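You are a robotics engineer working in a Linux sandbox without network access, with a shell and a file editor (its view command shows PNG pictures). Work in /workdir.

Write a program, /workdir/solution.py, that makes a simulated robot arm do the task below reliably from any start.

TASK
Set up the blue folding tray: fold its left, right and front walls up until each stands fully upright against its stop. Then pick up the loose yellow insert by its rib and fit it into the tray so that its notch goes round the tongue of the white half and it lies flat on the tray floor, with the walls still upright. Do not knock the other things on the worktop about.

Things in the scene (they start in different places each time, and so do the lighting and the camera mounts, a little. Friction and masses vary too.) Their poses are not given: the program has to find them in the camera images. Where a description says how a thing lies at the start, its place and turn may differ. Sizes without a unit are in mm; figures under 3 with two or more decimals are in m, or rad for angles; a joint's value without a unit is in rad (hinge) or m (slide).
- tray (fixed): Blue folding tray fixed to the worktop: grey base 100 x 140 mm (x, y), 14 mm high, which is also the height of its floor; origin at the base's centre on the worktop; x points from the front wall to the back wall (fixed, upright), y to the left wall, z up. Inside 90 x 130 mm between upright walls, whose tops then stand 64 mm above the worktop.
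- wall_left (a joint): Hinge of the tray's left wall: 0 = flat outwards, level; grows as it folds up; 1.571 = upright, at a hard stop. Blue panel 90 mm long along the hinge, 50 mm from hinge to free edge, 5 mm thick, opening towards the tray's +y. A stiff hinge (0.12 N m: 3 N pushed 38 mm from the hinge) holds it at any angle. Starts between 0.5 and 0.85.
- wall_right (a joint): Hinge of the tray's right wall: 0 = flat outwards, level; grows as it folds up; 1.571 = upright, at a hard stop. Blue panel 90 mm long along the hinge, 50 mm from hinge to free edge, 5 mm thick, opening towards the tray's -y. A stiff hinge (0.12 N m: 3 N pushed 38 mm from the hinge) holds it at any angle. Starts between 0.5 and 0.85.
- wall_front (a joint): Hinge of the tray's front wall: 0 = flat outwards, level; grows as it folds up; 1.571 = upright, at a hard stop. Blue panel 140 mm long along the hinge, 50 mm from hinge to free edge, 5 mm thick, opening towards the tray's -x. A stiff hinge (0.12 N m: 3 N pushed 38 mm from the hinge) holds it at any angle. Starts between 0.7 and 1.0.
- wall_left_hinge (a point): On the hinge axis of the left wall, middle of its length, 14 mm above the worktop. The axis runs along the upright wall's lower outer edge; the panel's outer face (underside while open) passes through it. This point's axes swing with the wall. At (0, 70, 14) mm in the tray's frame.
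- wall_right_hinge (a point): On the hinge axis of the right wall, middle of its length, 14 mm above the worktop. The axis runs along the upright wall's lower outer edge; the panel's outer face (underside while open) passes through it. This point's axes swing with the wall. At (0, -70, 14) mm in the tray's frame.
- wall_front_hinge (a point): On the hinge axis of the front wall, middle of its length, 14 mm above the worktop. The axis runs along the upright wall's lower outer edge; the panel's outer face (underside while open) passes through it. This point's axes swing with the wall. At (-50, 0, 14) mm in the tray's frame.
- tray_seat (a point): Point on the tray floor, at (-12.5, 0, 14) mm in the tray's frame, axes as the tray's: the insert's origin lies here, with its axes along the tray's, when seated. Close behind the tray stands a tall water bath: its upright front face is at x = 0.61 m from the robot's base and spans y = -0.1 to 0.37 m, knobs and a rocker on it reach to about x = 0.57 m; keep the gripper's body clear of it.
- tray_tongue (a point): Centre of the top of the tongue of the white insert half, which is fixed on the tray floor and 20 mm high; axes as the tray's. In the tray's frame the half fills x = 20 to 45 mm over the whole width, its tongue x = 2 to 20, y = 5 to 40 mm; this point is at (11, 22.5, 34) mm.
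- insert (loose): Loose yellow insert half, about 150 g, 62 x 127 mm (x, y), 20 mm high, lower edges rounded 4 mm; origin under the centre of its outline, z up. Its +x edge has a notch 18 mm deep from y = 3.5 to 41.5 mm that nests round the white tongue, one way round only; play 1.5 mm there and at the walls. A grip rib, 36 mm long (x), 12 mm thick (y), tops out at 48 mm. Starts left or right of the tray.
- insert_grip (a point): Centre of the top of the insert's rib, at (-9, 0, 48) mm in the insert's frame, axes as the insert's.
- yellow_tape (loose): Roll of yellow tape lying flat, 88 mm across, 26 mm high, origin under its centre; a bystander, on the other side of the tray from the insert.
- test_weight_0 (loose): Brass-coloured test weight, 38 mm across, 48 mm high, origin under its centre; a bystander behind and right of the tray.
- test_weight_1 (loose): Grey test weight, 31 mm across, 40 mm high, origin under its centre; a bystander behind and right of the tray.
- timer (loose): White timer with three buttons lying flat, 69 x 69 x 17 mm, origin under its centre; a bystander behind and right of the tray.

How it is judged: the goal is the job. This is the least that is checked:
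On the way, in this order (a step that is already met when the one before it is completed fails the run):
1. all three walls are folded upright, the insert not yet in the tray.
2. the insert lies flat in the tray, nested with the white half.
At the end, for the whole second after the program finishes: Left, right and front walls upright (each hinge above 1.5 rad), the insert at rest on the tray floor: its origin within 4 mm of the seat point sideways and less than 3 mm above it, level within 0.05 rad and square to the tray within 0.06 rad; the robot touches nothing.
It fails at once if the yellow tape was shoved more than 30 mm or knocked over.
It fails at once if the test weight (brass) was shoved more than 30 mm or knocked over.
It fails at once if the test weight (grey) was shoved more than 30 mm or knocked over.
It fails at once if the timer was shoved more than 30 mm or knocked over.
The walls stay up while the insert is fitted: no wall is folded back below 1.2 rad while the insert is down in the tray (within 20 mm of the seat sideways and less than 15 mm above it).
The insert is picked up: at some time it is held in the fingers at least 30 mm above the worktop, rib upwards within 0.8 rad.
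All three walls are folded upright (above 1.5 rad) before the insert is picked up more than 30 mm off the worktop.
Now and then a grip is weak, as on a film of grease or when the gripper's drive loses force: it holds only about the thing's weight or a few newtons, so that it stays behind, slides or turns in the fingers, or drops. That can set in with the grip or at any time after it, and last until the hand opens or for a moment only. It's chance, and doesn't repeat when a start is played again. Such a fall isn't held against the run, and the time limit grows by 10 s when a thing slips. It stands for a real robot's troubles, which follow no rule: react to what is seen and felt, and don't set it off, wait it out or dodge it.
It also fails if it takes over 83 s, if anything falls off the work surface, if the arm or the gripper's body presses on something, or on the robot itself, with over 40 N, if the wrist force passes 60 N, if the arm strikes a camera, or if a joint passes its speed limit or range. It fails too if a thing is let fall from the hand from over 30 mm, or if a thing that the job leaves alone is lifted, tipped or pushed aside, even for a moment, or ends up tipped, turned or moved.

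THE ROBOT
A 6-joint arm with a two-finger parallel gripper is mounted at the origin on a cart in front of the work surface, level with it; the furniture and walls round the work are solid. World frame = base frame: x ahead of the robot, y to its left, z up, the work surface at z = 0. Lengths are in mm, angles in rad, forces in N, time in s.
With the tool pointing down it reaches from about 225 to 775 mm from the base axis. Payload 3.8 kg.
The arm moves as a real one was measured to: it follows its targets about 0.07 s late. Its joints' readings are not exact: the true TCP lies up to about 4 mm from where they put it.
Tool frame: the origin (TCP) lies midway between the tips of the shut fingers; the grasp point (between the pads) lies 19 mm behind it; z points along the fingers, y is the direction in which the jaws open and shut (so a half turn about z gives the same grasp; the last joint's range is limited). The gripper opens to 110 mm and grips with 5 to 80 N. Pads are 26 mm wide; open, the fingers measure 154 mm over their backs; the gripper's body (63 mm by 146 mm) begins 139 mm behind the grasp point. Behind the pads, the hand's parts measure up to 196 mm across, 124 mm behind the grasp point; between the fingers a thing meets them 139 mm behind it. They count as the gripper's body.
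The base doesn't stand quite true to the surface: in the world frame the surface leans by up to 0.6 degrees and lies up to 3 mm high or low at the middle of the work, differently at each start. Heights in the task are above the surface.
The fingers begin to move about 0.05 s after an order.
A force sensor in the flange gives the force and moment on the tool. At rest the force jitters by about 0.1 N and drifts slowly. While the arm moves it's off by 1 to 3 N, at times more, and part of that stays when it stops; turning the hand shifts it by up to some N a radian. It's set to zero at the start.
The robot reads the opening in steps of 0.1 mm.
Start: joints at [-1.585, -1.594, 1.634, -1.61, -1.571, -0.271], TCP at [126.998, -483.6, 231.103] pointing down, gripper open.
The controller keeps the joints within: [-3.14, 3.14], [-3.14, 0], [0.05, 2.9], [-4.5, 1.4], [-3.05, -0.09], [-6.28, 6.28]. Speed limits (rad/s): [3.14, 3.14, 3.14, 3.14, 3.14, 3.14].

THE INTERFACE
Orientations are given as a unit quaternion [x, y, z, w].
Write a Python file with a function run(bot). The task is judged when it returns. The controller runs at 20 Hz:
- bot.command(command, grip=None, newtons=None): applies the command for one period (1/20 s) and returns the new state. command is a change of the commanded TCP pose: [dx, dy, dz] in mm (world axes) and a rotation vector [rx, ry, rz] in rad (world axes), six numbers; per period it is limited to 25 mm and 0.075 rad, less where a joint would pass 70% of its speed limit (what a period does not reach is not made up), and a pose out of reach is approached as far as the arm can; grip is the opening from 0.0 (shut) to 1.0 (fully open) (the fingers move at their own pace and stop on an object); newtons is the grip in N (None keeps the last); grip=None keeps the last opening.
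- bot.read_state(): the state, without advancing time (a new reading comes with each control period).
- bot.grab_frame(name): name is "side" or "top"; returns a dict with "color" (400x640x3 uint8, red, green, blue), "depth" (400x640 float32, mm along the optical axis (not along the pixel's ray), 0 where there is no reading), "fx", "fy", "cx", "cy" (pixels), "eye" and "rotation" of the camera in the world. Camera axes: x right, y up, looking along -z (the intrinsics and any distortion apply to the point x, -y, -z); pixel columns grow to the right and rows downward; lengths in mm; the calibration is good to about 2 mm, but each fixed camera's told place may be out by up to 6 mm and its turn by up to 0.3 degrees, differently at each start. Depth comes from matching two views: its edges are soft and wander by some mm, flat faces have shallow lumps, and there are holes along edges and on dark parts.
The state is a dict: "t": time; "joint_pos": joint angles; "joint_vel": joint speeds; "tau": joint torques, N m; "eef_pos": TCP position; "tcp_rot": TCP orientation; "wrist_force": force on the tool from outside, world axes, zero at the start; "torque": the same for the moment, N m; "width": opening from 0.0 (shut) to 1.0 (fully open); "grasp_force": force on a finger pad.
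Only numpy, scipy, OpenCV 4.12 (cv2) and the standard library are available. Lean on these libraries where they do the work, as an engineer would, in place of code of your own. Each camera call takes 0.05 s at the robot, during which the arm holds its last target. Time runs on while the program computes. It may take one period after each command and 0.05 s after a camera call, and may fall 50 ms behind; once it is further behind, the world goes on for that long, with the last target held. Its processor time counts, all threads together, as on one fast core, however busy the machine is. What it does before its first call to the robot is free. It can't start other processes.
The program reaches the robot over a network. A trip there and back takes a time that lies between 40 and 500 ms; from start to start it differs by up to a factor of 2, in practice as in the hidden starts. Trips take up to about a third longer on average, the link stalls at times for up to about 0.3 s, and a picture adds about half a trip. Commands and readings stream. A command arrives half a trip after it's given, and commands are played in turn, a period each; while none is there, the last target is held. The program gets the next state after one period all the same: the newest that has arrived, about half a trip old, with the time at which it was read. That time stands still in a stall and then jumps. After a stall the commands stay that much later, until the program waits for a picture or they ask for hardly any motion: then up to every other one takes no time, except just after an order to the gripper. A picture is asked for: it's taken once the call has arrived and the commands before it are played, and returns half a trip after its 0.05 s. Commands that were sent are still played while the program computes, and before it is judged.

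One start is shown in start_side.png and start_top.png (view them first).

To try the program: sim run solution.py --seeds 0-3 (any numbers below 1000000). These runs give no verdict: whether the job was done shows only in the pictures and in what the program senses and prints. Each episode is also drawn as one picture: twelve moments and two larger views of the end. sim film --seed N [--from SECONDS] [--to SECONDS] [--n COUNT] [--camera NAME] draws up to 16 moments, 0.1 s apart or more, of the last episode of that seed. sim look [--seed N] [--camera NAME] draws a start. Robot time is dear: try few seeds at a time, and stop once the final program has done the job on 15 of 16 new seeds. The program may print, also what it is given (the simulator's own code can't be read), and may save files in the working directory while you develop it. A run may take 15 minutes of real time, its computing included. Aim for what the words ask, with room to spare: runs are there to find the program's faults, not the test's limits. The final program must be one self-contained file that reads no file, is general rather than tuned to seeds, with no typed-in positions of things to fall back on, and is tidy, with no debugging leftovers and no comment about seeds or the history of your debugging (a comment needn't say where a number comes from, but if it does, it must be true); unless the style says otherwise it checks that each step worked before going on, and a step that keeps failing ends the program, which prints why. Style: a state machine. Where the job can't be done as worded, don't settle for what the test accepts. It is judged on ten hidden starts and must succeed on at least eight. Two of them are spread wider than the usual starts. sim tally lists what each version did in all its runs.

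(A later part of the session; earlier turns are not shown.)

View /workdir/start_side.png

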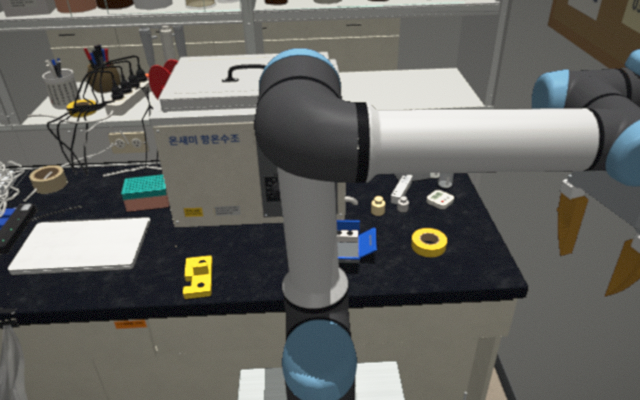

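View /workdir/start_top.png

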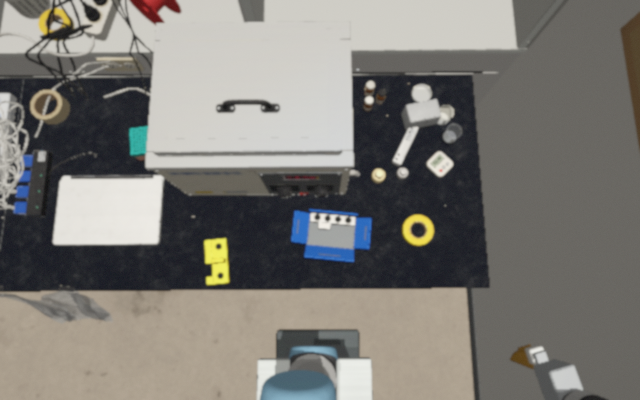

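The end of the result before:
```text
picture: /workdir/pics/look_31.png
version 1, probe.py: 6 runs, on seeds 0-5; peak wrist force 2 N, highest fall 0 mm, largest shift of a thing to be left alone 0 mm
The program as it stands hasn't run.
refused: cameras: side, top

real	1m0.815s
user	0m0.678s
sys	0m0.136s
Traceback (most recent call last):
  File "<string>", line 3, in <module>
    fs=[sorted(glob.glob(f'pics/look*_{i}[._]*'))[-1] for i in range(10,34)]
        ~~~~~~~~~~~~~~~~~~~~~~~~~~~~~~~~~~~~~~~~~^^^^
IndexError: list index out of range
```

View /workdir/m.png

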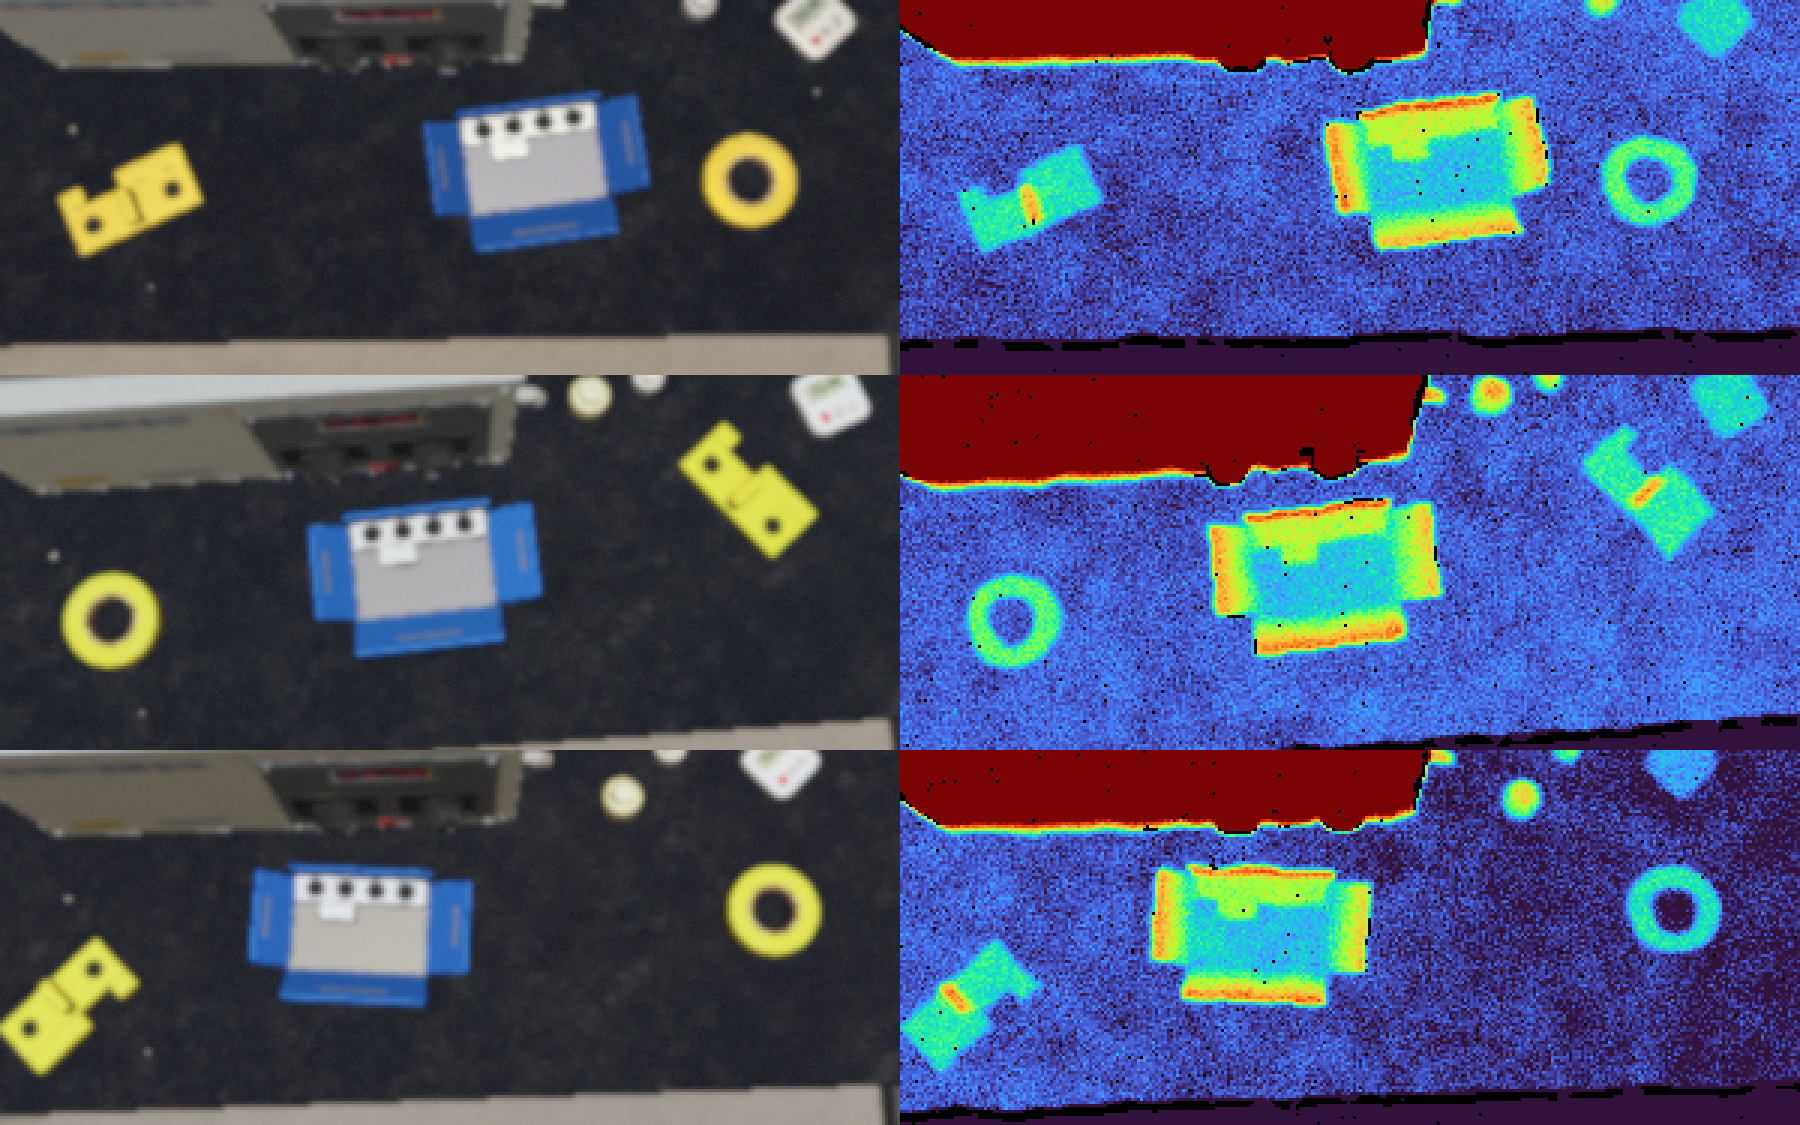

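```bash
cd /workdir; python3 -c "
import cv2,numpy as np,glob
ims=[cv2.imread(f'pics/look_{i}.png')[140:310,130:530] for i in range(8,32)]
cv2.imwrite('m.png',np.vstack([np.hstack(ims[i:i+4]) for i in range(0,24,4)]))"
```

View /workdir/m.png

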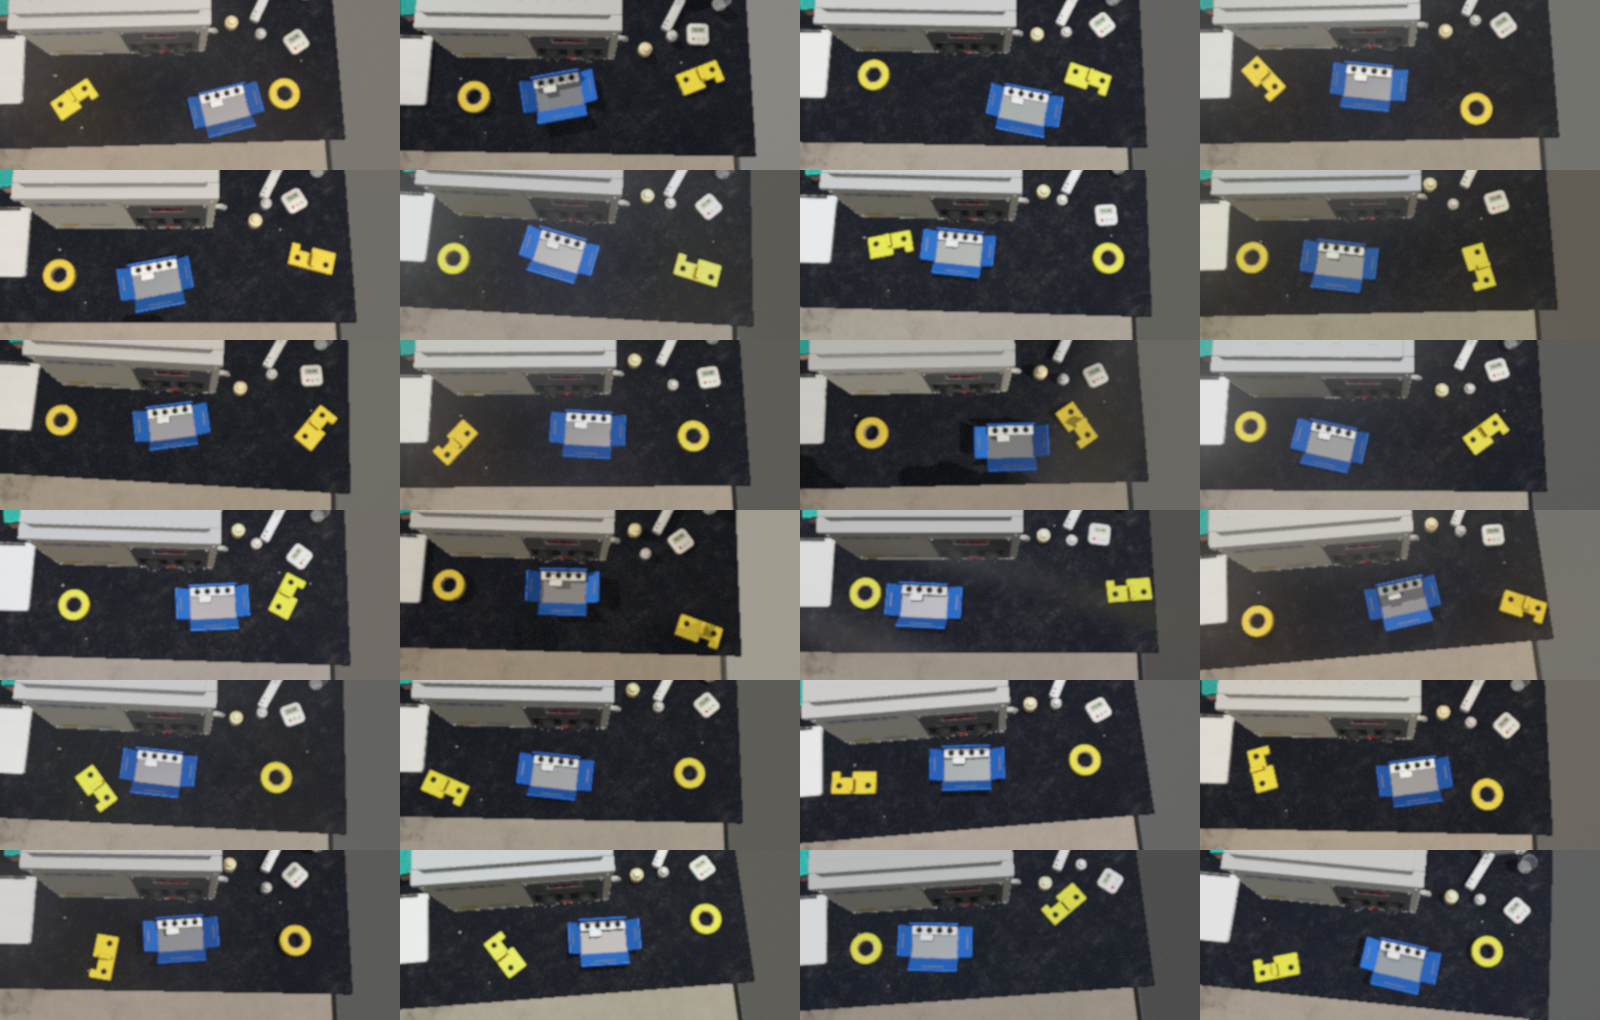

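```bash
cd /workdir; cat > vis.py <<'E'
import cv2
import numpy as np
from scipy.optimize import least_squares
from scipy.spatial.transform import Rotation

X, Y, Z = np.eye(3)
UPRIGHT = np.pi / 2
FLOOR, WALL_TOP, WALL_HEIGHT, WALL_THICK = 14.0, 64.0, 50.0, 5.0
WALLS = {"left": (Y, 70.0, 45.0), "right": (-Y, 70.0, 45.0), "front": (-X, 50.0, 70.0)}
SEAT = np.array([-12.5, 0.0, FLOOR])
INSERT_HALF = np.array([31.0, 63.5])
INSERT_TOP, RIB_TOP = 20.0, 48.0


class Failure(Exception):
    """A step did not work."""


class Pose:
    """A rigid frame; calling it maps points from the frame to its parent."""

    def __init__(self, pos=(0, 0, 0), rot=np.eye(3)):
        self.pos, self.rot = np.array(pos, float), np.array(rot, float)

    def __call__(self, points):
        return np.asarray(points, float) @ self.rot.T + self.pos

    def __matmul__(self, other):
        return Pose(self(other.pos), self.rot @ other.rot)

    def inv(self):
        return Pose(-self.pos @ self.rot, self.rot.T)

    @property
    def yaw(self):
        return np.arctan2(self.rot[1, 0], self.rot[0, 0])

    @property
    def tilt(self):
        return np.arccos(min(1.0, self.rot[2, 2]))


def turn(vector):
    return Rotation.from_rotvec(vector).as_matrix()


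def planar(x, y, yaw, z=0.0):
    return Pose((x, y, z), turn(yaw * Z))


def fit_plane(points, tolerances):
    """Fits z = a x + b y + c, dropping outliers at each tolerance in turn."""
    basis = np.c_[points[:, :2], np.ones(len(points))]
    keep = np.ones(len(points), bool)
    for tolerance in tolerances:
        plane = np.linalg.lstsq(basis[keep], points[keep, 2], rcond=None)[0]
        keep = np.abs(basis @ plane - points[:, 2]) < tolerance
    return plane


def plane_pose(plane):
    a, b, c = plane
    return Pose((0, 0, c), turn([b, -a, 0] / np.hypot(1, np.hypot(a, b) / 3 ** 0.5)))


BOX_FACES = np.array([[0, 1, 3, 2], [4, 6, 7, 5], [0, 4, 5, 1], [2, 3, 7, 6], [0, 2, 6, 4], [1, 5, 7, 3]])


def box(xs, ys, zs):
    return np.array([(x, y, z) for x in xs for y in ys for z in zs], float)


INSERT_BOXES = [box((-31, 13), (-63.5, 63.5), (2, 20)), box((13, 31), (-63.5, 3.5), (2, 20)),
                box((13, 31), (41.5, 63.5), (2, 20)), box((-27, 9), (-6, 6), (20, 48))]
WHITE_BOXES = [box((20, 45), (-65, 65), (14, 34)), box((2, 20), (5, 40), (14, 34))]
BACK_WALL = box((45, 50), (-70, 70), (14, 64))


def wall_box(name, angle):
    out, reach, half = WALLS[name]
    along = np.cross(Z, out)
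    up = np.cos(angle) * out + np.sin(angle) * Z
    inward = np.cross(up, along)
    return box((0, WALL_HEIGHT), (-half, half), (0, WALL_THICK)) @ np.array([up, along, inward]) + reach * out + FLOOR * Z


class View:
    """Averaged pictures of the top camera, with points given in the worktop's frame."""
    FINE = 6
    BLUR = 0.8

    def __init__(self, frames, worktop=None):
        first = frames[0]
        self.focal = np.array([first["fx"], -first["fy"]])
        self.centre = np.array([first["cx"], first["cy"]])
        depths = np.array([f["depth"] for f in frames])
        count = (depths > 0).sum(0)
        depth = depths.sum(0) / np.maximum(count, 1)
        rows, cols = np.indices(depth.shape)
        rays = np.dstack([(np.dstack([cols, rows]) - self.centre) / self.focal, -np.ones(depth.shape)])
        camera = Pose(first["eye"], Rotation.from_quat(first["rotation"]).as_matrix())
        points = camera(rays * depth[..., None])
        reach = (count > 0) & (points[..., 0] > 250) & (points[..., 0] < 700) & (np.abs(points[..., 1]) < 560)
        self.worktop = worktop or plane_pose(fit_plane(points[reach & (np.abs(points[..., 2]) < 20)][::3], (10, 6, 5, 5)))
        self.camera = self.worktop.inv() @ camera
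        self.points = self.worktop.inv()(points)
        self.valid = count > 0
        self.low = reach & (self.points[..., 2] > 6) & (self.points[..., 2] < 135)
        red, green, blue = np.moveaxis(np.mean([f["color"] for f in frames], 0, dtype=np.float32), 2, 0)
        self.blueness, self.yellowness = blue - red, (red + green) / 2 - blue
        self.blue = (self.blueness > np.maximum(25, 0.35 * blue)) & (blue > 1.15 * green)
        self.yellow = (self.yellowness > np.maximum(25, 0.4 * red)) & (green > 0.7 * red)

    def project(self, points):
        local = self.camera.inv()(points)
        return self.centre + self.focal * local[..., :2] / -local[..., 2:]

    def blobs(self, mask, gap):
        mask = mask & self.low
        count, labels = cv2.connectedComponents(cv2.dilate(mask.astype(np.uint8), np.ones((gap, gap), np.uint8)))
        labels[~mask] = 0
        sizes = np.bincount(labels.ravel(), minlength=count)
        return [labels == i for i in range(1, count) if sizes[i] > 100]

    def match(self, image, model, start, steps, ignore=None):
        """Adjusts the parameters of model until its drawing matches image. model returns
        (box corners, paint) pairs in drawing order; the shade of each of four paints is fitted."""
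        corners = self.project(np.concatenate([c for c, _ in model(start)]))
        low = np.maximum(corners.min(0) - 6, 0).astype(int)
        high = np.minimum(corners.max(0) + 7, image.shape[::-1]).astype(int)
        window = np.s_[low[1]:high[1], low[0]:high[0]]
        use = np.ones(image[window].shape, bool) if ignore is None else ~ignore[window]
        seen, size = image[window][use], high - low

        def misfit(params):
            canvas = np.zeros((size[1] * self.FINE, size[0] * self.FINE, 4), np.uint8)
            for corners, paint in model(params):
                pixels = ((self.project(corners) - low + 0.5) * self.FINE - 0.5) * 16
                colour = [255 * (paint == i) for i in range(4)]
                cv2.fillConvexPoly(canvas, cv2.convexHull(pixels.round().astype(np.int32)), colour, shift=4)
            cover = cv2.resize(canvas, size, interpolation=cv2.INTER_AREA).astype(np.float32) / 255
            cover = cv2.GaussianBlur(cover, (5, 5), self.BLUR)[use]
            basis = np.c_[cover, np.ones(len(seen))]
            shades = np.linalg.solve(basis.T @ basis + 1e-3 * np.eye(5), basis.T @ seen)
            return basis @ shades - seen

        def slopes(params):
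            return np.array([(misfit(params + d) - misfit(params - d)) / (2 * d.sum()) for d in np.diag(steps)]).T

        fit = least_squares(misfit, start, slopes, x_scale=steps, ftol=3e-3, max_nfev=8)
        self.dbg=(image[window],use,fit.fun)
        return fit.x, np.sqrt(np.mean(fit.fun ** 2)) / seen.std()


def tray_model(pose, angles):
    parts = [(BACK_WALL, 3)] + [(b, None) for b in WHITE_BOXES]
    parts += [(wall_box(name, angle), i) for i, (name, angle) in enumerate(zip(WALLS, angles))]
    return [(pose(corners), paint) for corners, paint in parts]


def outline(points):
    """Centre, heading of the short side and (short, long) sizes of the points' bounding rectangle."""
    centre, (a, b), degrees = cv2.minAreaRect(points[:, :2].astype(np.float32))
    return np.array(centre), np.radians(degrees + 90 * (a > b)), np.sort([a, b])


def find_tray(view):
    blobs = view.blobs(view.blue, 5)
    if not blobs:
        raise Failure("no blue tray in the picture")
    points = view.points[max(blobs, key=np.sum)]
    middle = points[:, :2].mean(0)
    long_axis = np.linalg.svd(points[:, :2] - middle, full_matrices=False)[2][0]
    rough = planar(*middle, np.arctan(-long_axis[0] / long_axis[1]))
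    low, high = np.percentile(rough.inv()(points), (0.5, 99.5), axis=0)
    x, y, _ = rough((high[0] - 50, (low[1] + high[1]) / 2, 0))
    fit, error = view.match(view.blueness, lambda p: tray_model(planar(*p[:3]), p[3:]),
                            np.array([x, y, rough.yaw, 0.7, 0.7, 0.85]), [1, 1, 0.015, 0.03, 0.03, 0.03],
                            cv2.dilate(view.yellow.astype(np.uint8), np.ones((5, 5), np.uint8)) > 0)
    return planar(*fit[:3]), dict(zip(WALLS, fit[3:])), error


def find_insert(view):
    def oddness(blob):
        return np.abs(outline(view.points[blob])[2] - 2 * INSERT_HALF).sum()
    blob = min(view.blobs(view.yellow, 3), key=oddness, default=None)
    centre, heading, _ = outline(view.points[blob])
    fits = [view.match(view.yellowness, lambda p: [(planar(*p)(b), 0) for b in INSERT_BOXES],
                       np.array([*centre, yaw]), [1, 1, 0.02]) for yaw in (heading, heading + np.pi)]
    print([round(f[1],3) for f in fits], round(oddness(blob)))
    fit, error = min(fits, key=lambda f: f[1])
    view.match(view.yellowness, lambda p: [(planar(*p)(b), 0) for b in INSERT_BOXES],fit, [1, 1, 0.02])
    return planar(*fit), error
E
cat > t.py <<'E'
from vis import *
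import pickle,glob,time
cv2.setNumThreads(1)
np.set_printoptions(precision=3,suppress=True)
def pic(v):
    im,use,r=v.dbg; R=np.zeros(im.shape); R[use]=r
    a=np.hstack([np.clip(im*1.5,0,255),np.clip(128+R*3,0,255)]).astype(np.uint8)
    o=np.zeros((80,220),np.uint8); o[:a.shape[0],:a.shape[1]]=a[:80,:220]; return o
rows=[]
for p in sorted(glob.glob('data/s*.pkl')):
    fr=pickle.load(open(p,'rb')); t=time.time(); v=View(fr[:2]); t1=time.time()
    T,a,e=find_tray(v); t2=time.time(); A=pic(v); I,e2=find_insert(v); t3=time.time()
    rows.append(np.hstack([A,pic(v)]))
    print(p,'lean',np.degrees(v.worktop.rot[:2,2]),v.worktop((450,0,0))[2].round(1),T.pos,round(T.yaw,4),np.array(list(a.values())),round(e,3),I.pos,round(I.yaw,3),np.array([t1-t,t2-t1,t3-t2]))
cv2.imwrite('m.png',cv2.resize(np.vstack(rows),None,fx=3,fy=3,interpolation=cv2.INTER_NEAREST))
E
OMP_NUM_THREADS=1 python3 t.py
```

View /workdir/m.png

```text
[np.float64(0.465), np.float64(0.247)] 16
data/s0.pkl lean [ 0.05  -0.332] 4.5 [497.773 -96.04    0.   ] 0.1054 [0.547 0.476 0.766] 0.233 [ 535.556 -407.609    0.   ] -2.941 [0.051 0.136 0.062]
[np.float64(0.468), np.float64(0.232)] 10
data/s1.pkl lean [ 0.505 -0.195] 0.4 [477.9     5.035   0.   ] 0.125 [0.735 0.643 0.889] 0.257 [501.645 265.983   0.   ] -2.927 [0.051 0.146 0.05 ]
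[np.float64(0.508), np.float64(0.291)] 16
data/s2.pkl lean [-0.202 -0.508] 5.6 [466.278 -88.979   0.   ] 0.1127 [0.56  0.601 0.689] 0.25 [432.044 354.123   0.   ] -0.017 [0.041 0.129 0.06 ]
[np.float64(0.234), np.float64(0.452)] 16
data/s3.pkl lean [-0.594  0.052] -3.1 [ 519.14  -108.652    0.   ] 0.1243 [0.778 0.678 0.691] 0.282 [483.467 292.242   0.   ] 0.418 [0.041 0.155 0.087]
[np.float64(0.444), np.float64(0.217)] 14
data/s4.pkl lean [0.363 0.08 ] -1.0 [516.418  -1.669   0.   ] 0.0355 [0.734 0.531 0.735] 0.243 [ 566.877 -328.46     0.   ] -0.887 [0.054 0.156 0.092]
[np.float64(0.438), np.float64(0.201)] 16
data/s5.pkl lean [ 0.013 -0.513] -4.6 [517.187  63.414   0.   ] -0.0851 [0.756 0.567 0.828] 0.28 [447.435 354.482   0.   ] -2.411 [0.04  0.219 0.127]
```

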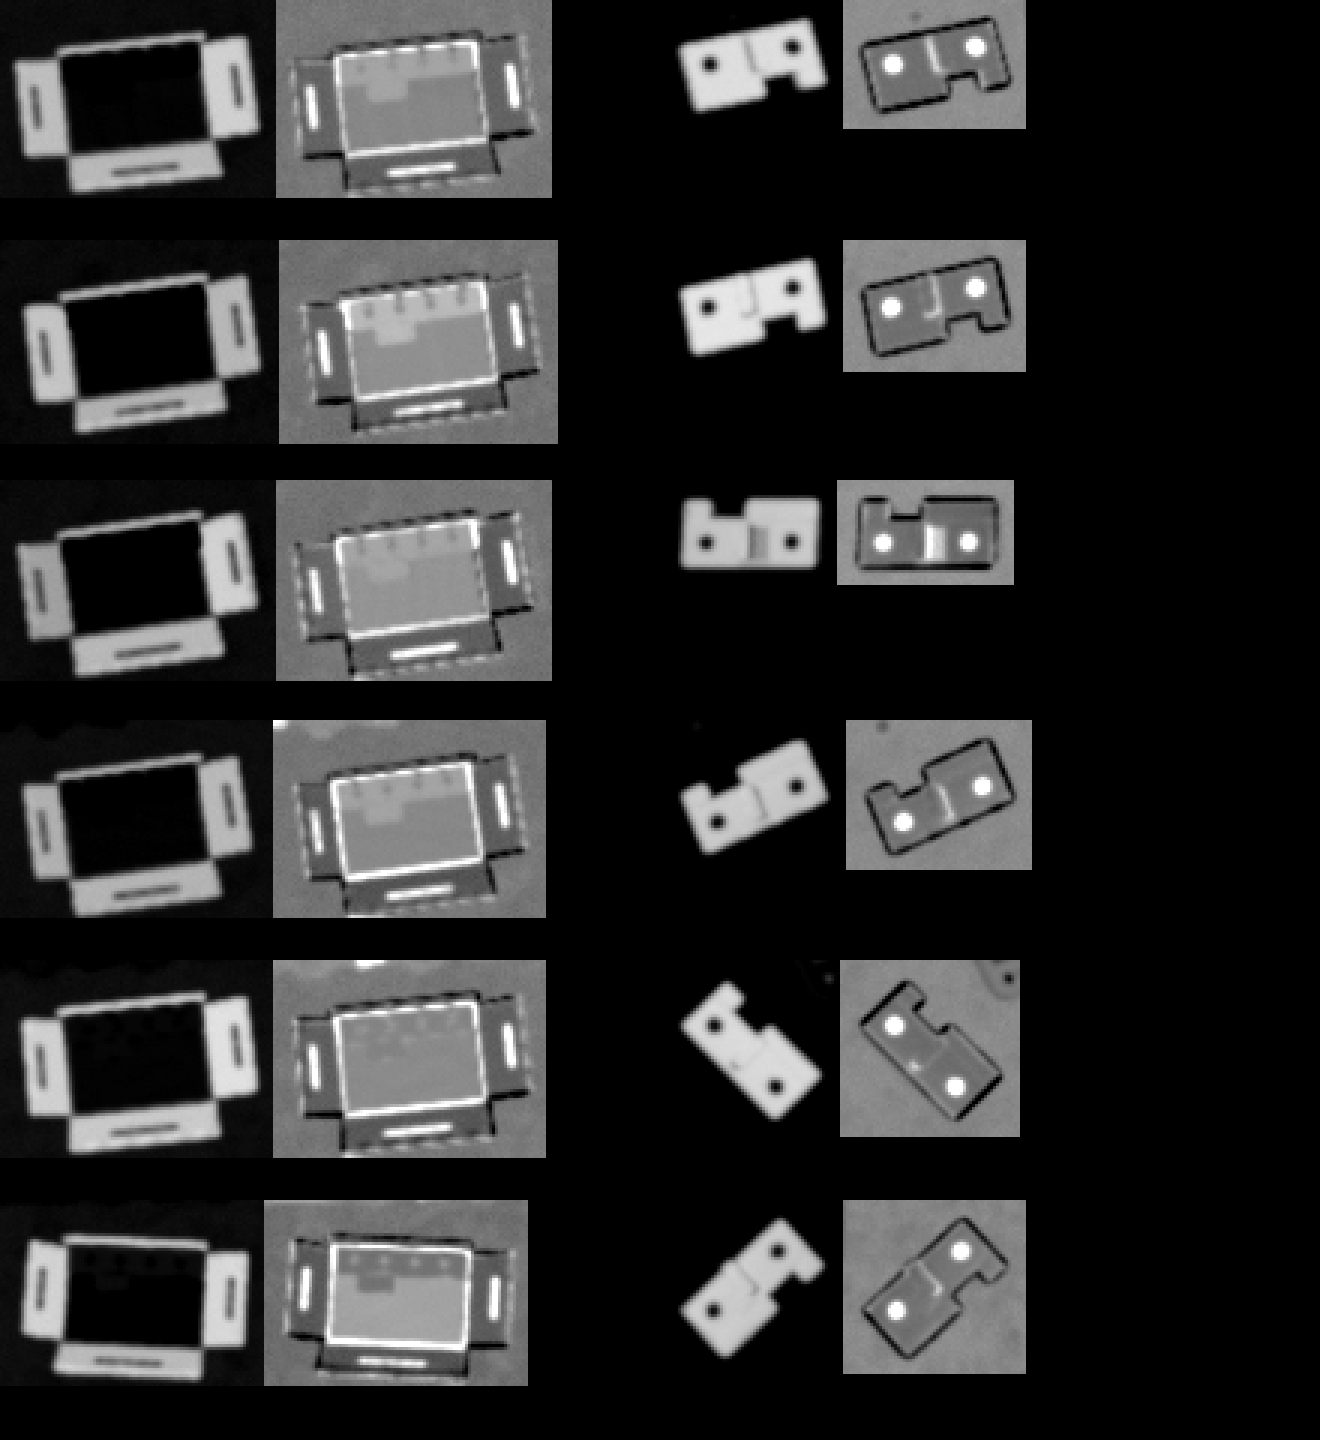

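```bash
cd /workdir; python3 - <<'E'
s=open('vis.py').read()
old=s[s.index("        red, green, blue = np.move"):s.index("    def project")]
new='''        colour = np.mean([f["color"] for f in frames], 0, dtype=np.float32)
        sample = colour[::4, ::4].reshape(-1, 3)
        neutral = sample[(sample.min(1) > 0.8 * sample.max(1)) & (sample.max(1) > 100) & (sample.max(1) < 250)]
        colour *= np.median(neutral[:, 1:2] / neutral, axis=0)
        red, green, blue = np.moveaxis(colour, 2, 0)
        self.blue = (blue - red > np.maximum(25, 0.35 * blue)) & (blue > 1.15 * green)
        self.yellow = (green - blue > np.maximum(25, 0.35 * green)) & (green > 0.7 * red) & (red > 0.8 * green)
        red, green, blue = np.moveaxis(cv2.pow(colour / 255, 2.2), 2, 0)
        self.blueness, self.yellowness = blue - red, (red + green) / 2 - blue

'''
open('vis.py','w').write(s.replace(old,new))
s=open('t.py').read()
s=s.replace("im,use,r=v.dbg;","im,use,r=v.dbg; k=150/im.max(); im=im*k; r=r*k;")
open('t.py','w').write(s)
E
OMP_NUM_THREADS=1 python3 t.py
```

View /workdir/m.png

```text
[np.float64(0.502), np.float64(0.277)] 16
data/s0.pkl lean [ 0.05  -0.332] 4.5 [497.247 -96.24    0.   ] 0.1047 [0.6  0.59 0.82] 0.16 [ 535.66  -407.764    0.   ] -2.938 [0.055 0.085 0.029]
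[np.float64(0.501), np.float64(0.262)] 10
data/s1.pkl lean [ 0.505 -0.195] 0.4 [477.639   4.933   0.   ] 0.1252 [0.797 0.696 0.936] 0.182 [501.764 266.015   0.   ] -2.928 [0.046 0.095 0.031]
[np.float64(0.558), np.float64(0.381)] 16
data/s2.pkl lean [-0.202 -0.508] 5.6 [465.92  -89.202   0.   ] 0.1105 [0.593 0.688 0.746] 0.187 [432.128 354.552   0.   ] -0.016 [0.037 0.081 0.029]
[np.float64(0.263), np.float64(0.492)] 16
data/s3.pkl lean [-0.594  0.052] -3.1 [ 518.848 -108.695    0.   ] 0.1252 [0.82  0.733 0.733] 0.196 [483.65 292.31   0.  ] 0.418 [0.037 0.082 0.035]
[np.float64(0.481), np.float64(0.261)] 14
data/s4.pkl lean [0.363 0.08 ] -1.0 [516.101  -1.857   0.   ] 0.0345 [0.769 0.602 0.785] 0.171 [ 567.282 -328.655    0.   ] -0.889 [0.039 0.085 0.041]
[np.float64(0.473), np.float64(0.251)] 16
data/s5.pkl lean [ 0.013 -0.513] -4.6 [516.744  63.448   0.   ] -0.0857 [0.811 0.612 0.867] 0.221 [447.395 354.777   0.   ] -2.405 [0.041 0.122 0.051]
```

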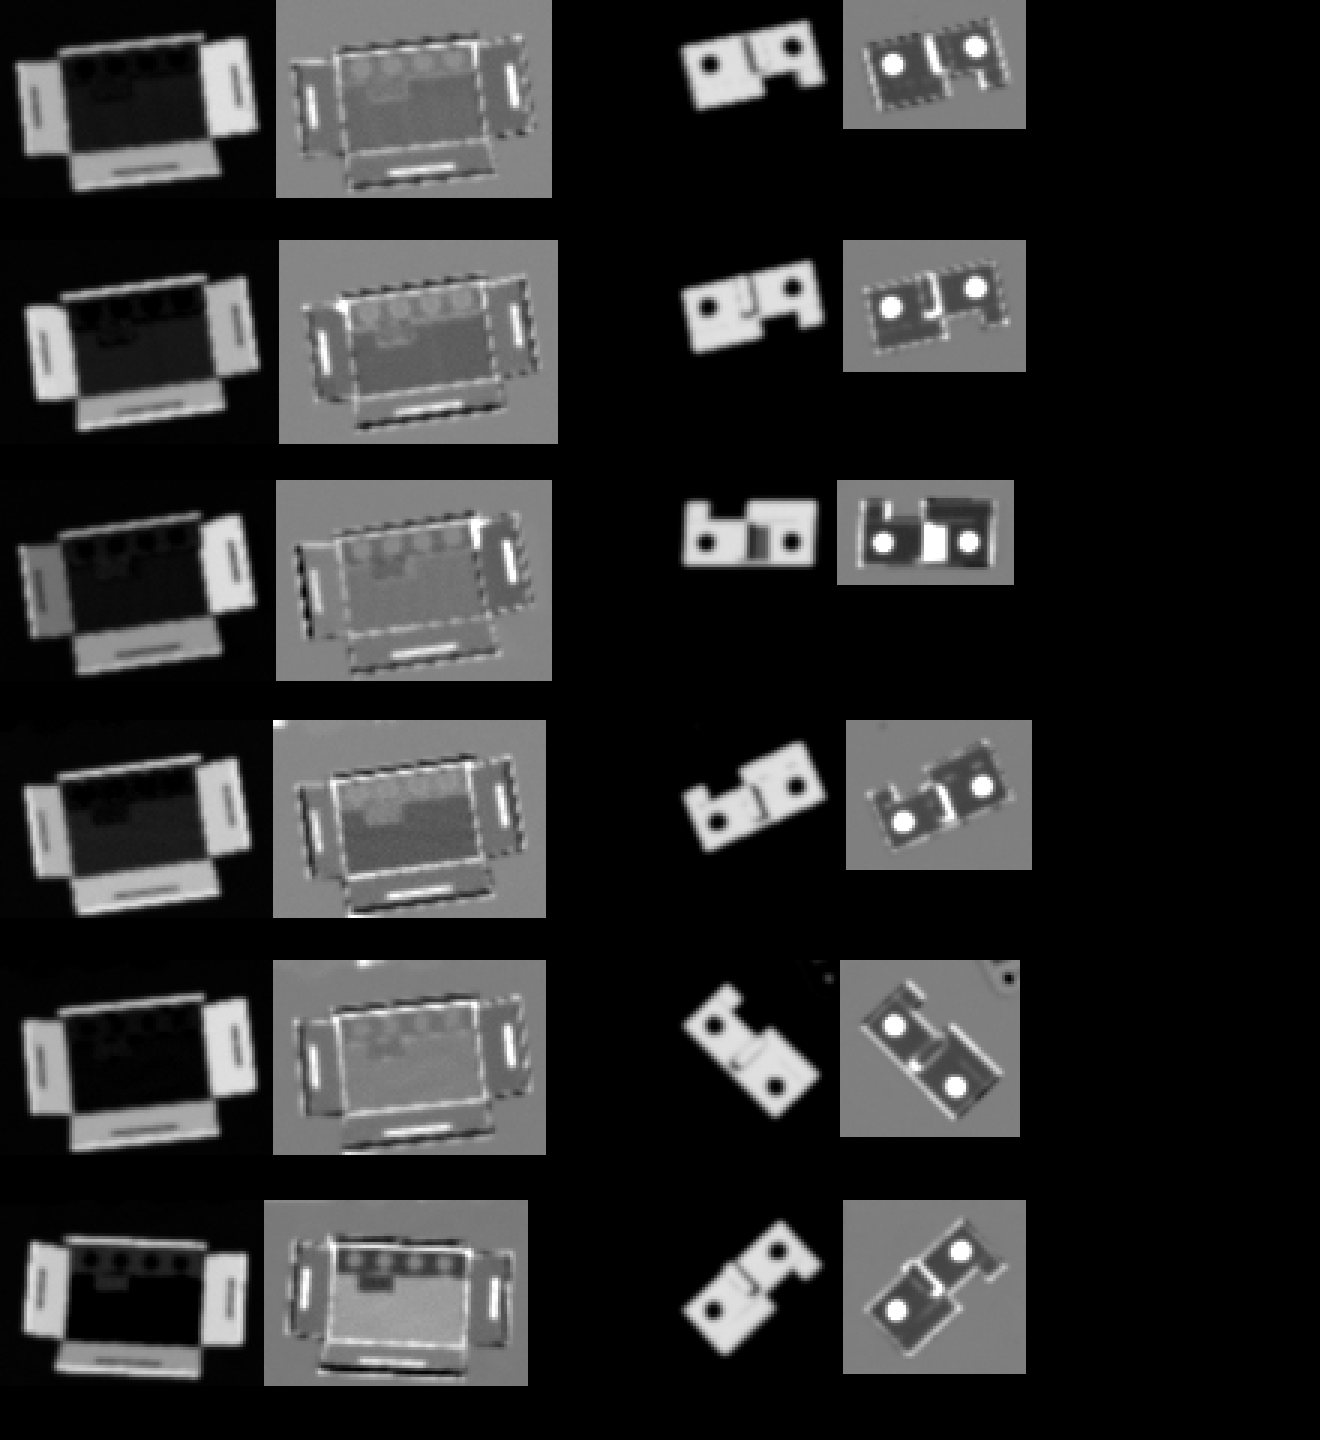

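```bash
cd /workdir; cat > arm.py <<'E'
PERIOD = 0.05
DOWN = np.diag([1.0, -1.0, -1.0])
class Arm:
    def __init__(self, bot):
        self.bot=bot; self.state=bot.read_state(); self.log=[]
        self.pos=np.array(self.state['eef_pos']); self.rot=Rotation.from_quat(self.state['tcp_rot'])
        self.grip=None; self.newtons=None
    def step(self, d=np.zeros(3), r=np.zeros(3)):
        self.pos=self.pos+d; self.rot=Rotation.from_rotvec(r)*self.rot
        self.state=self.bot.command([*d,*r],self.grip,self.newtons); self.log.append((self.pos.copy(),self.state))
    def wait(self,n):
        for _ in range(n): self.step()
    def move(self,pos,rot=None,speed=300,acc=900):
        d=pos-self.pos; r=np.zeros(3) if rot is None else (Rotation.from_matrix(rot)*self.rot.inv()).as_rotvec()
        L=np.linalg.norm(d);T=max(1.57*L/speed,1.57*np.linalg.norm(r)/1.4,np.sqrt(5*L/acc),0.05)
        n=int(np.ceil(T/PERIOD)); s=np.diff((1-np.cos(np.linspace(0,np.pi,n+1)))/2)
        for k in s:self.step(d*k,r*k)
    def probe(self,dirn,dist,speed=12,thr=5):
        self.wait(6); f0=np.mean([s['wrist_force'] for _,s in self.log[-2:]],0); i0=len(self.log)
        for i in range(int(dist/speed/PERIOD)):
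            self.step(dirn*speed*PERIOD)
            if -(self.state['wrist_force']-f0)@dirn>thr: break
        self.wait(8)
        return [(p,s['eef_pos'],s['wrist_force']-f0,s['torque']-self.log[i0-1][1]['torque']) for p,s in self.log[i0:]]
E
cat > e1.py <<'E'
def run(bot):
    import pickle
    np.set_printoptions(precision=2,suppress=True,linewidth=150)
    v=View([bot.grab_frame('top') for _ in range(2)]); T,a,e=find_tray(v); T=v.worktop@T; print(T.pos,T.yaw,a)
    arm=Arm(bot); arm.grip=0; arm.newtons=40; R=T.rot@turn(np.pi*Z)@DOWN
    arm.move(T((-15,-25,120)),R); arm.wait(6); print('track',arm.pos-arm.state['eef_pos'],arm.state['joint_pos'],arm.state['width'])
    def pr(name,start,d,dist,R=None,full=False):
        arm.move(T(start),R); d=np.array(d,float); L=arm.probe(T.rot@d,dist); I=T.inv()
        if full:
            for p,q,f,m in L[-16:]: print('   ',I(p)@d,I(q),f@T.rot,m@T.rot)
        p,q,f,m=L[-1]; print(name,'cmd',I(p),'pos',I(q),'F',f@T.rot,'M',m@T.rot,'w',arm.state['width']*110, 't',arm.state['t'])
        arm.move(arm.pos-T.rot@d*6); return I(q)
    z=pr('floor',(-15,-25,28),(0,0,-1),25,full=True)[2]-14+0.5
    x=pr('x17',(-10,-25,z+17),(1,0,0),35,full=True)[0]
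    pr('x24',(x-6,-25,z+24),(1,0,0),20)
    pr('x30',(x-6,-25,z+30),(1,0,0),20)
    arm.move(T((x-6,-25,z+17)))
    y=pr('y17',(x-5,-22,z+17),(0,1,0),35,full=True)[1]
    pr('y24',(x-5,y-5,z+24),(0,1,0),20)
    pr('y30',(x-5,y-3,z+30),(0,1,0),20)
    arm.move(T((x-5,y-3,z+45)));arm.move(T((x-5,y+60,z+45)))
    pr('-y30',(x-5,y+60,z+30),(0,-1,0),30)
    arm.move(T((x-5,y+60,z+45)))
    R2=T.rot@turn(np.pi/2*Z)@DOWN
    arm.move(T((x-5,y+68,z+45)),R2)
    pr('rot -y30',(x-5,y+68,z+30),(0,-1,0),30)
    arm.move(T((x-5,y+60,z+45)));arm.move(T((x-5,y-15,z+45)))
    pr('rot y30',(x-5,y-15,z+30),(0,1,0),30)
    arm.move(T((x-5,y-15,z+45)),T.rot@DOWN)
    pr('flip y30',(x-5,y-5,z+30),(0,1,0),30)
    pr('flip x30',(x-5,-25,z+30),(1,0,0),30)
    arm.move(T((x-5,-25,z+45)))
    pr('back45',(x+18,-25,z+45),(1,0,0),30)
    arm.move(T((0,0,120)))
E
cat vis.py arm.py e1.py > p1.py; sim run p1.py --seeds 1
```

```text
seed 1: ran (40.78 s, 0.11 s of it while the program computed)
  peaks (forces smoothed over 0.04 s; joint_speed as a share of its limit): {'wrist_N': 22.0, 'joint_speed': 0.44}
  printed:
    [477.62   4.94   0.17] 0.12519187174284552 {'left': np.float64(0.7969341012658554), 'right': np.float64(0.6962516730886169), 'front': np.float64(0.9361641350905543)}
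    track [ 0.01 -0.01  0.04] [-0.34 -1.62  1.94 -1.89 -1.57 -0.46] 0.0037285067873303167
        -15.399999999999975 [-15.01 -24.99  16.67] [ 0.11 -1.03 -0.03] [0.   0.   0.01]
        -14.799999999999974 [-15.   -24.99  16.06] [-0.33 -0.62 -0.32] [0.01 0.   0.01]
        -14.199999999999976 [-15.01 -24.99  15.47] [-0.43  0.29 -0.49] [0.01 0.   0.01]
        -13.599999999999975 [-15.01 -24.99  14.87] [-1.03 -0.02 -0.18] [0.   0.01 0.03]
        -12.999999999999973 [-15.   -25.    14.28] [-0.3  -0.49 -0.65] [ 0.02 -0.02  0.03]
        -12.399999999999975 [-15.   -24.99  13.67] [ 0.22 -0.42  0.31] [0.01 0.01 0.01]
        -11.799999999999974 [-15.   -25.    13.08] [ 0.04 -0.02  0.64] [0.02 0.05 0.03]
        -11.199999999999976 [-14.91 -25.05  12.6 ] [-2.61  0.74  7.49] [0.32 0.68 0.01]
        -11.199999999999976 [-14.77 -25.09  12.24] [-4.81  2.24 14.67] [0.68 1.54 0.01]
        -11.199999999999976 [-14.67 -25.17  11.98] [-7.44  2.94 20.65] [1.01 2.3  0.02]
        -11.199999999999976 [-14.66 -25.15  11.96] [-7.85  3.31 20.7 ] [1.07 2.47 0.01]
        -11.199999999999976 [-14.64 -25.16  11.99] [-8.21  3.45 20.22] [1.05 2.45 0.01]
        -11.199999999999976 [-14.64 -25.15  12.01] [-7.7   3.32 20.07] [1.04 2.43 0.01]
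        -11.199999999999976 [-14.65 -25.15  12.  ] [-7.6   3.26 19.95] [1.03 2.4  0.02]
        -11.199999999999976 [-14.66 -25.16  12.  ] [-7.73  2.78 19.63] [1.03 2.42 0.02]
        -11.199999999999976 [-14.65 -25.16  12.  ] [-8.22  3.32 19.93] [1.03 2.41 0.02]
    floor cmd [-15.  -25.   11.2] pos [-14.65 -25.16  12.  ] F [-8.22  3.32 19.93] M [1.03 2.41 0.02] w 0.41013574660633484 t 6.575
        4.399999999999579 [  3.1  -25.    15.48] [ 0.11  0.7  -0.02] [ 0.   -0.02 -0.  ]
        4.999999999999545 [  3.71 -24.99  15.5 ] [-0.04  0.97 -0.1 ] [ 0.01 -0.01 -0.01]
        5.599999999999511 [  4.29 -25.    15.49] [-0.13  0.33 -0.1 ] [-0.   -0.   -0.01]
        6.199999999999534 [  4.9  -25.    15.49] [0.21 0.79 0.42] [ 0.   -0.01 -0.02]
        6.7999999999995 [  5.5  -24.99  15.49] [-0.23  0.51  0.19] [ 0.01 -0.01 -0.  ]
        7.3999999999995225 [  6.1  -25.    15.49] [ 0.13  0.88 -0.14] [ 0.01 -0.02 -0.01]
        7.999999999999432 [  6.71 -25.    15.49] [ 0.11  1.03 -0.35] [ 0.01  0.   -0.03]
        8.599999999999454 [  7.06 -24.99  15.41] [-5.83  0.83  3.38] [ 0.07  1.77 -0.01]
        8.599999999999454 [  7.21 -24.99  15.29] [-10.44   1.07   6.38] [ 0.09  3.29 -0.02]
        8.599999999999454 [  7.27 -25.01  15.16] [-13.77   1.17   7.85] [ 0.12  4.31 -0.  ]
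        8.599999999999454 [  7.29 -25.01  15.12] [-14.04   1.32   7.63] [ 0.1   4.37 -0.01]
        8.599999999999454 [  7.27 -25.01  15.1 ] [-13.56   1.16   7.63] [ 0.1   4.34 -0.01]
        8.599999999999454 [  7.29 -25.01  15.13] [-13.78   1.     7.51] [ 0.09  4.31 -0.01]
        8.599999999999454 [  7.27 -25.    15.12] [-13.83   1.42   7.34] [ 0.08  4.28 -0.01]
        8.599999999999454 [  7.28 -25.    15.11] [-13.33   0.95   7.44] [ 0.1  4.3 -0. ]
        8.599999999999454 [  7.28 -25.01  15.11] [-13.28   1.2    7.37] [ 0.1   4.29 -0.01]
    x17 cmd [  8.6 -25.   15.5] pos [  7.28 -25.01  15.11] F [-13.28   1.2    7.37] M [ 0.1   4.29 -0.01] w 0.41013574660633484 t 9.225
    x24 cmd [  9.08 -25.    22.5 ] pos [  7.57 -25.01  22.08] F [-14.21   0.02   8.68] M [0.14 4.99 0.  ] w 0.41013574660633484 t 10.975
    x30 cmd [  9.68 -25.    28.5 ] pos [  8.37 -25.    28.04] F [-12.59   0.8    5.63] M [ 0.01  3.92 -0.  ] w 0.41013574660633484 t 12.775
        -16.00000000000002 [  2.26 -17.28  15.48] [0.3  0.14 0.18] [0.01 0.01 0.  ]
        -15.400000000000027 [  2.26 -16.68  15.47] [-0.44  0.22  0.09] [0.01 0.02 0.  ]
        -14.800000000000033 [  2.27 -16.08  15.49] [-0.45  0.01  0.07] [0.01 0.   0.01]
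        -14.200000000000024 [  2.27 -15.48  15.49] [-0.84 -0.04 -0.09] [0.01 0.01 0.03]
        -13.60000000000003 [  2.27 -14.89  15.48] [-0.12 -0.25 -0.66] [-0.02 -0.    0.01]
        -13.000000000000021 [  2.27 -14.42  15.5 ] [-0.65 -2.37 -0.73] [-0.79  0.02 -0.01]
        -12.400000000000027 [  2.29 -14.11  15.57] [-1.01 -4.55 -0.67] [-1.54  0.07 -0.02]
        -11.800000000000033 [  2.33 -13.78  15.65] [-0.9  -6.27  0.85] [-2.08  0.22 -0.03]
        -11.800000000000033 [  2.36 -13.5   15.73] [-0.73 -8.58  0.58] [-2.85  0.23 -0.06]
        -11.800000000000033 [  2.35 -13.31  15.78] [ -0.74 -10.58   0.12] [-3.51  0.25 -0.08]
        -11.800000000000033 [  2.36 -13.29  15.8 ] [ -0.88 -10.84   0.19] [-3.56  0.23 -0.07]
        -11.800000000000033 [  2.38 -13.3   15.81] [ -0.7  -10.74   0.02] [-3.53  0.23 -0.07]
        -11.800000000000033 [  2.36 -13.3   15.81] [ -0.87 -11.07   0.55] [-3.51  0.23 -0.08]
        -11.800000000000033 [  2.36 -13.3   15.81] [ -0.65 -10.63   0.19] [-3.5   0.24 -0.08]
        -11.800000000000033 [  2.35 -13.3   15.79] [ -0.85 -10.86   0.47] [-3.49  0.23 -0.07]
        -11.800000000000033 [  2.36 -13.31  15.79] [ -0.69 -10.68   0.52] [-3.49  0.24 -0.08]
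    y17 cmd [  2.28 -11.8   15.5 ] pos [  2.36 -13.31  15.79] F [ -0.69 -10.68   0.52] M [-3.49  0.24 -0.08] w 0.41013574660633484 t 14.975
    y24 cmd [ 2.28 -8.11 22.5 ] pos [ 2.34 -9.45 22.75] F [-0.99 -8.92  1.13] M [-3.14  0.21 -0.09] w 0.41013574660633484 t 16.925
    y30 cmd [ 2.28 -4.31 28.5 ] pos [ 2.37 -5.82 28.81] F [ -0.42 -11.69   0.55] M [-3.57  0.18 -0.06] w 0.41013574660633484 t 19.025
    -y30 cmd [ 2.28 32.89 28.5 ] pos [ 2.25 34.08 28.36] F [ 0.08  9.39 -0.5 ] M [ 2.92 -0.14  0.06] w 0.41013574660633484 t 22.275
    rot -y30 cmd [ 2.28 40.89 28.5 ] pos [ 2.23 41.95 28.37] F [-0.52  7.5  -0.43] M [ 2.58 -0.01  0.03] w 0.41013574660633484 t 26.775
    rot y30 cmd [  2.28 -12.71  28.5 ] pos [  2.31 -13.79  28.69] F [-0.48 -7.84 -0.99] M [-2.63  0.08 -0.03] w 0.41013574660633484 t 30.225
    flip y30 cmd [ 2.28 -4.51 28.5 ] pos [ 2.35 -5.9  28.76] F [ -0.16 -10.36  -0.44] M [-3.31  0.2  -0.09] w 0.41013574660633484 t 34.425
    flip x30 cmd [  9.48 -25.    28.5 ] pos [  8.26 -24.98  28.06] F [-11.21  -0.54   4.06] M [-0.01  3.61 -0.01] w 0.41013574660633484 t 36.225
    back45 cmd [ 33.68 -25.    43.5 ] pos [ 32.34 -25.01  43.17] F [-13.5    0.02   7.97] M [0.14 4.48 0.  ] w 0.41013574660633484 t 38.525
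seed 1 drawn, picture: /workdir/pics/film_7_1.png
1 run
```

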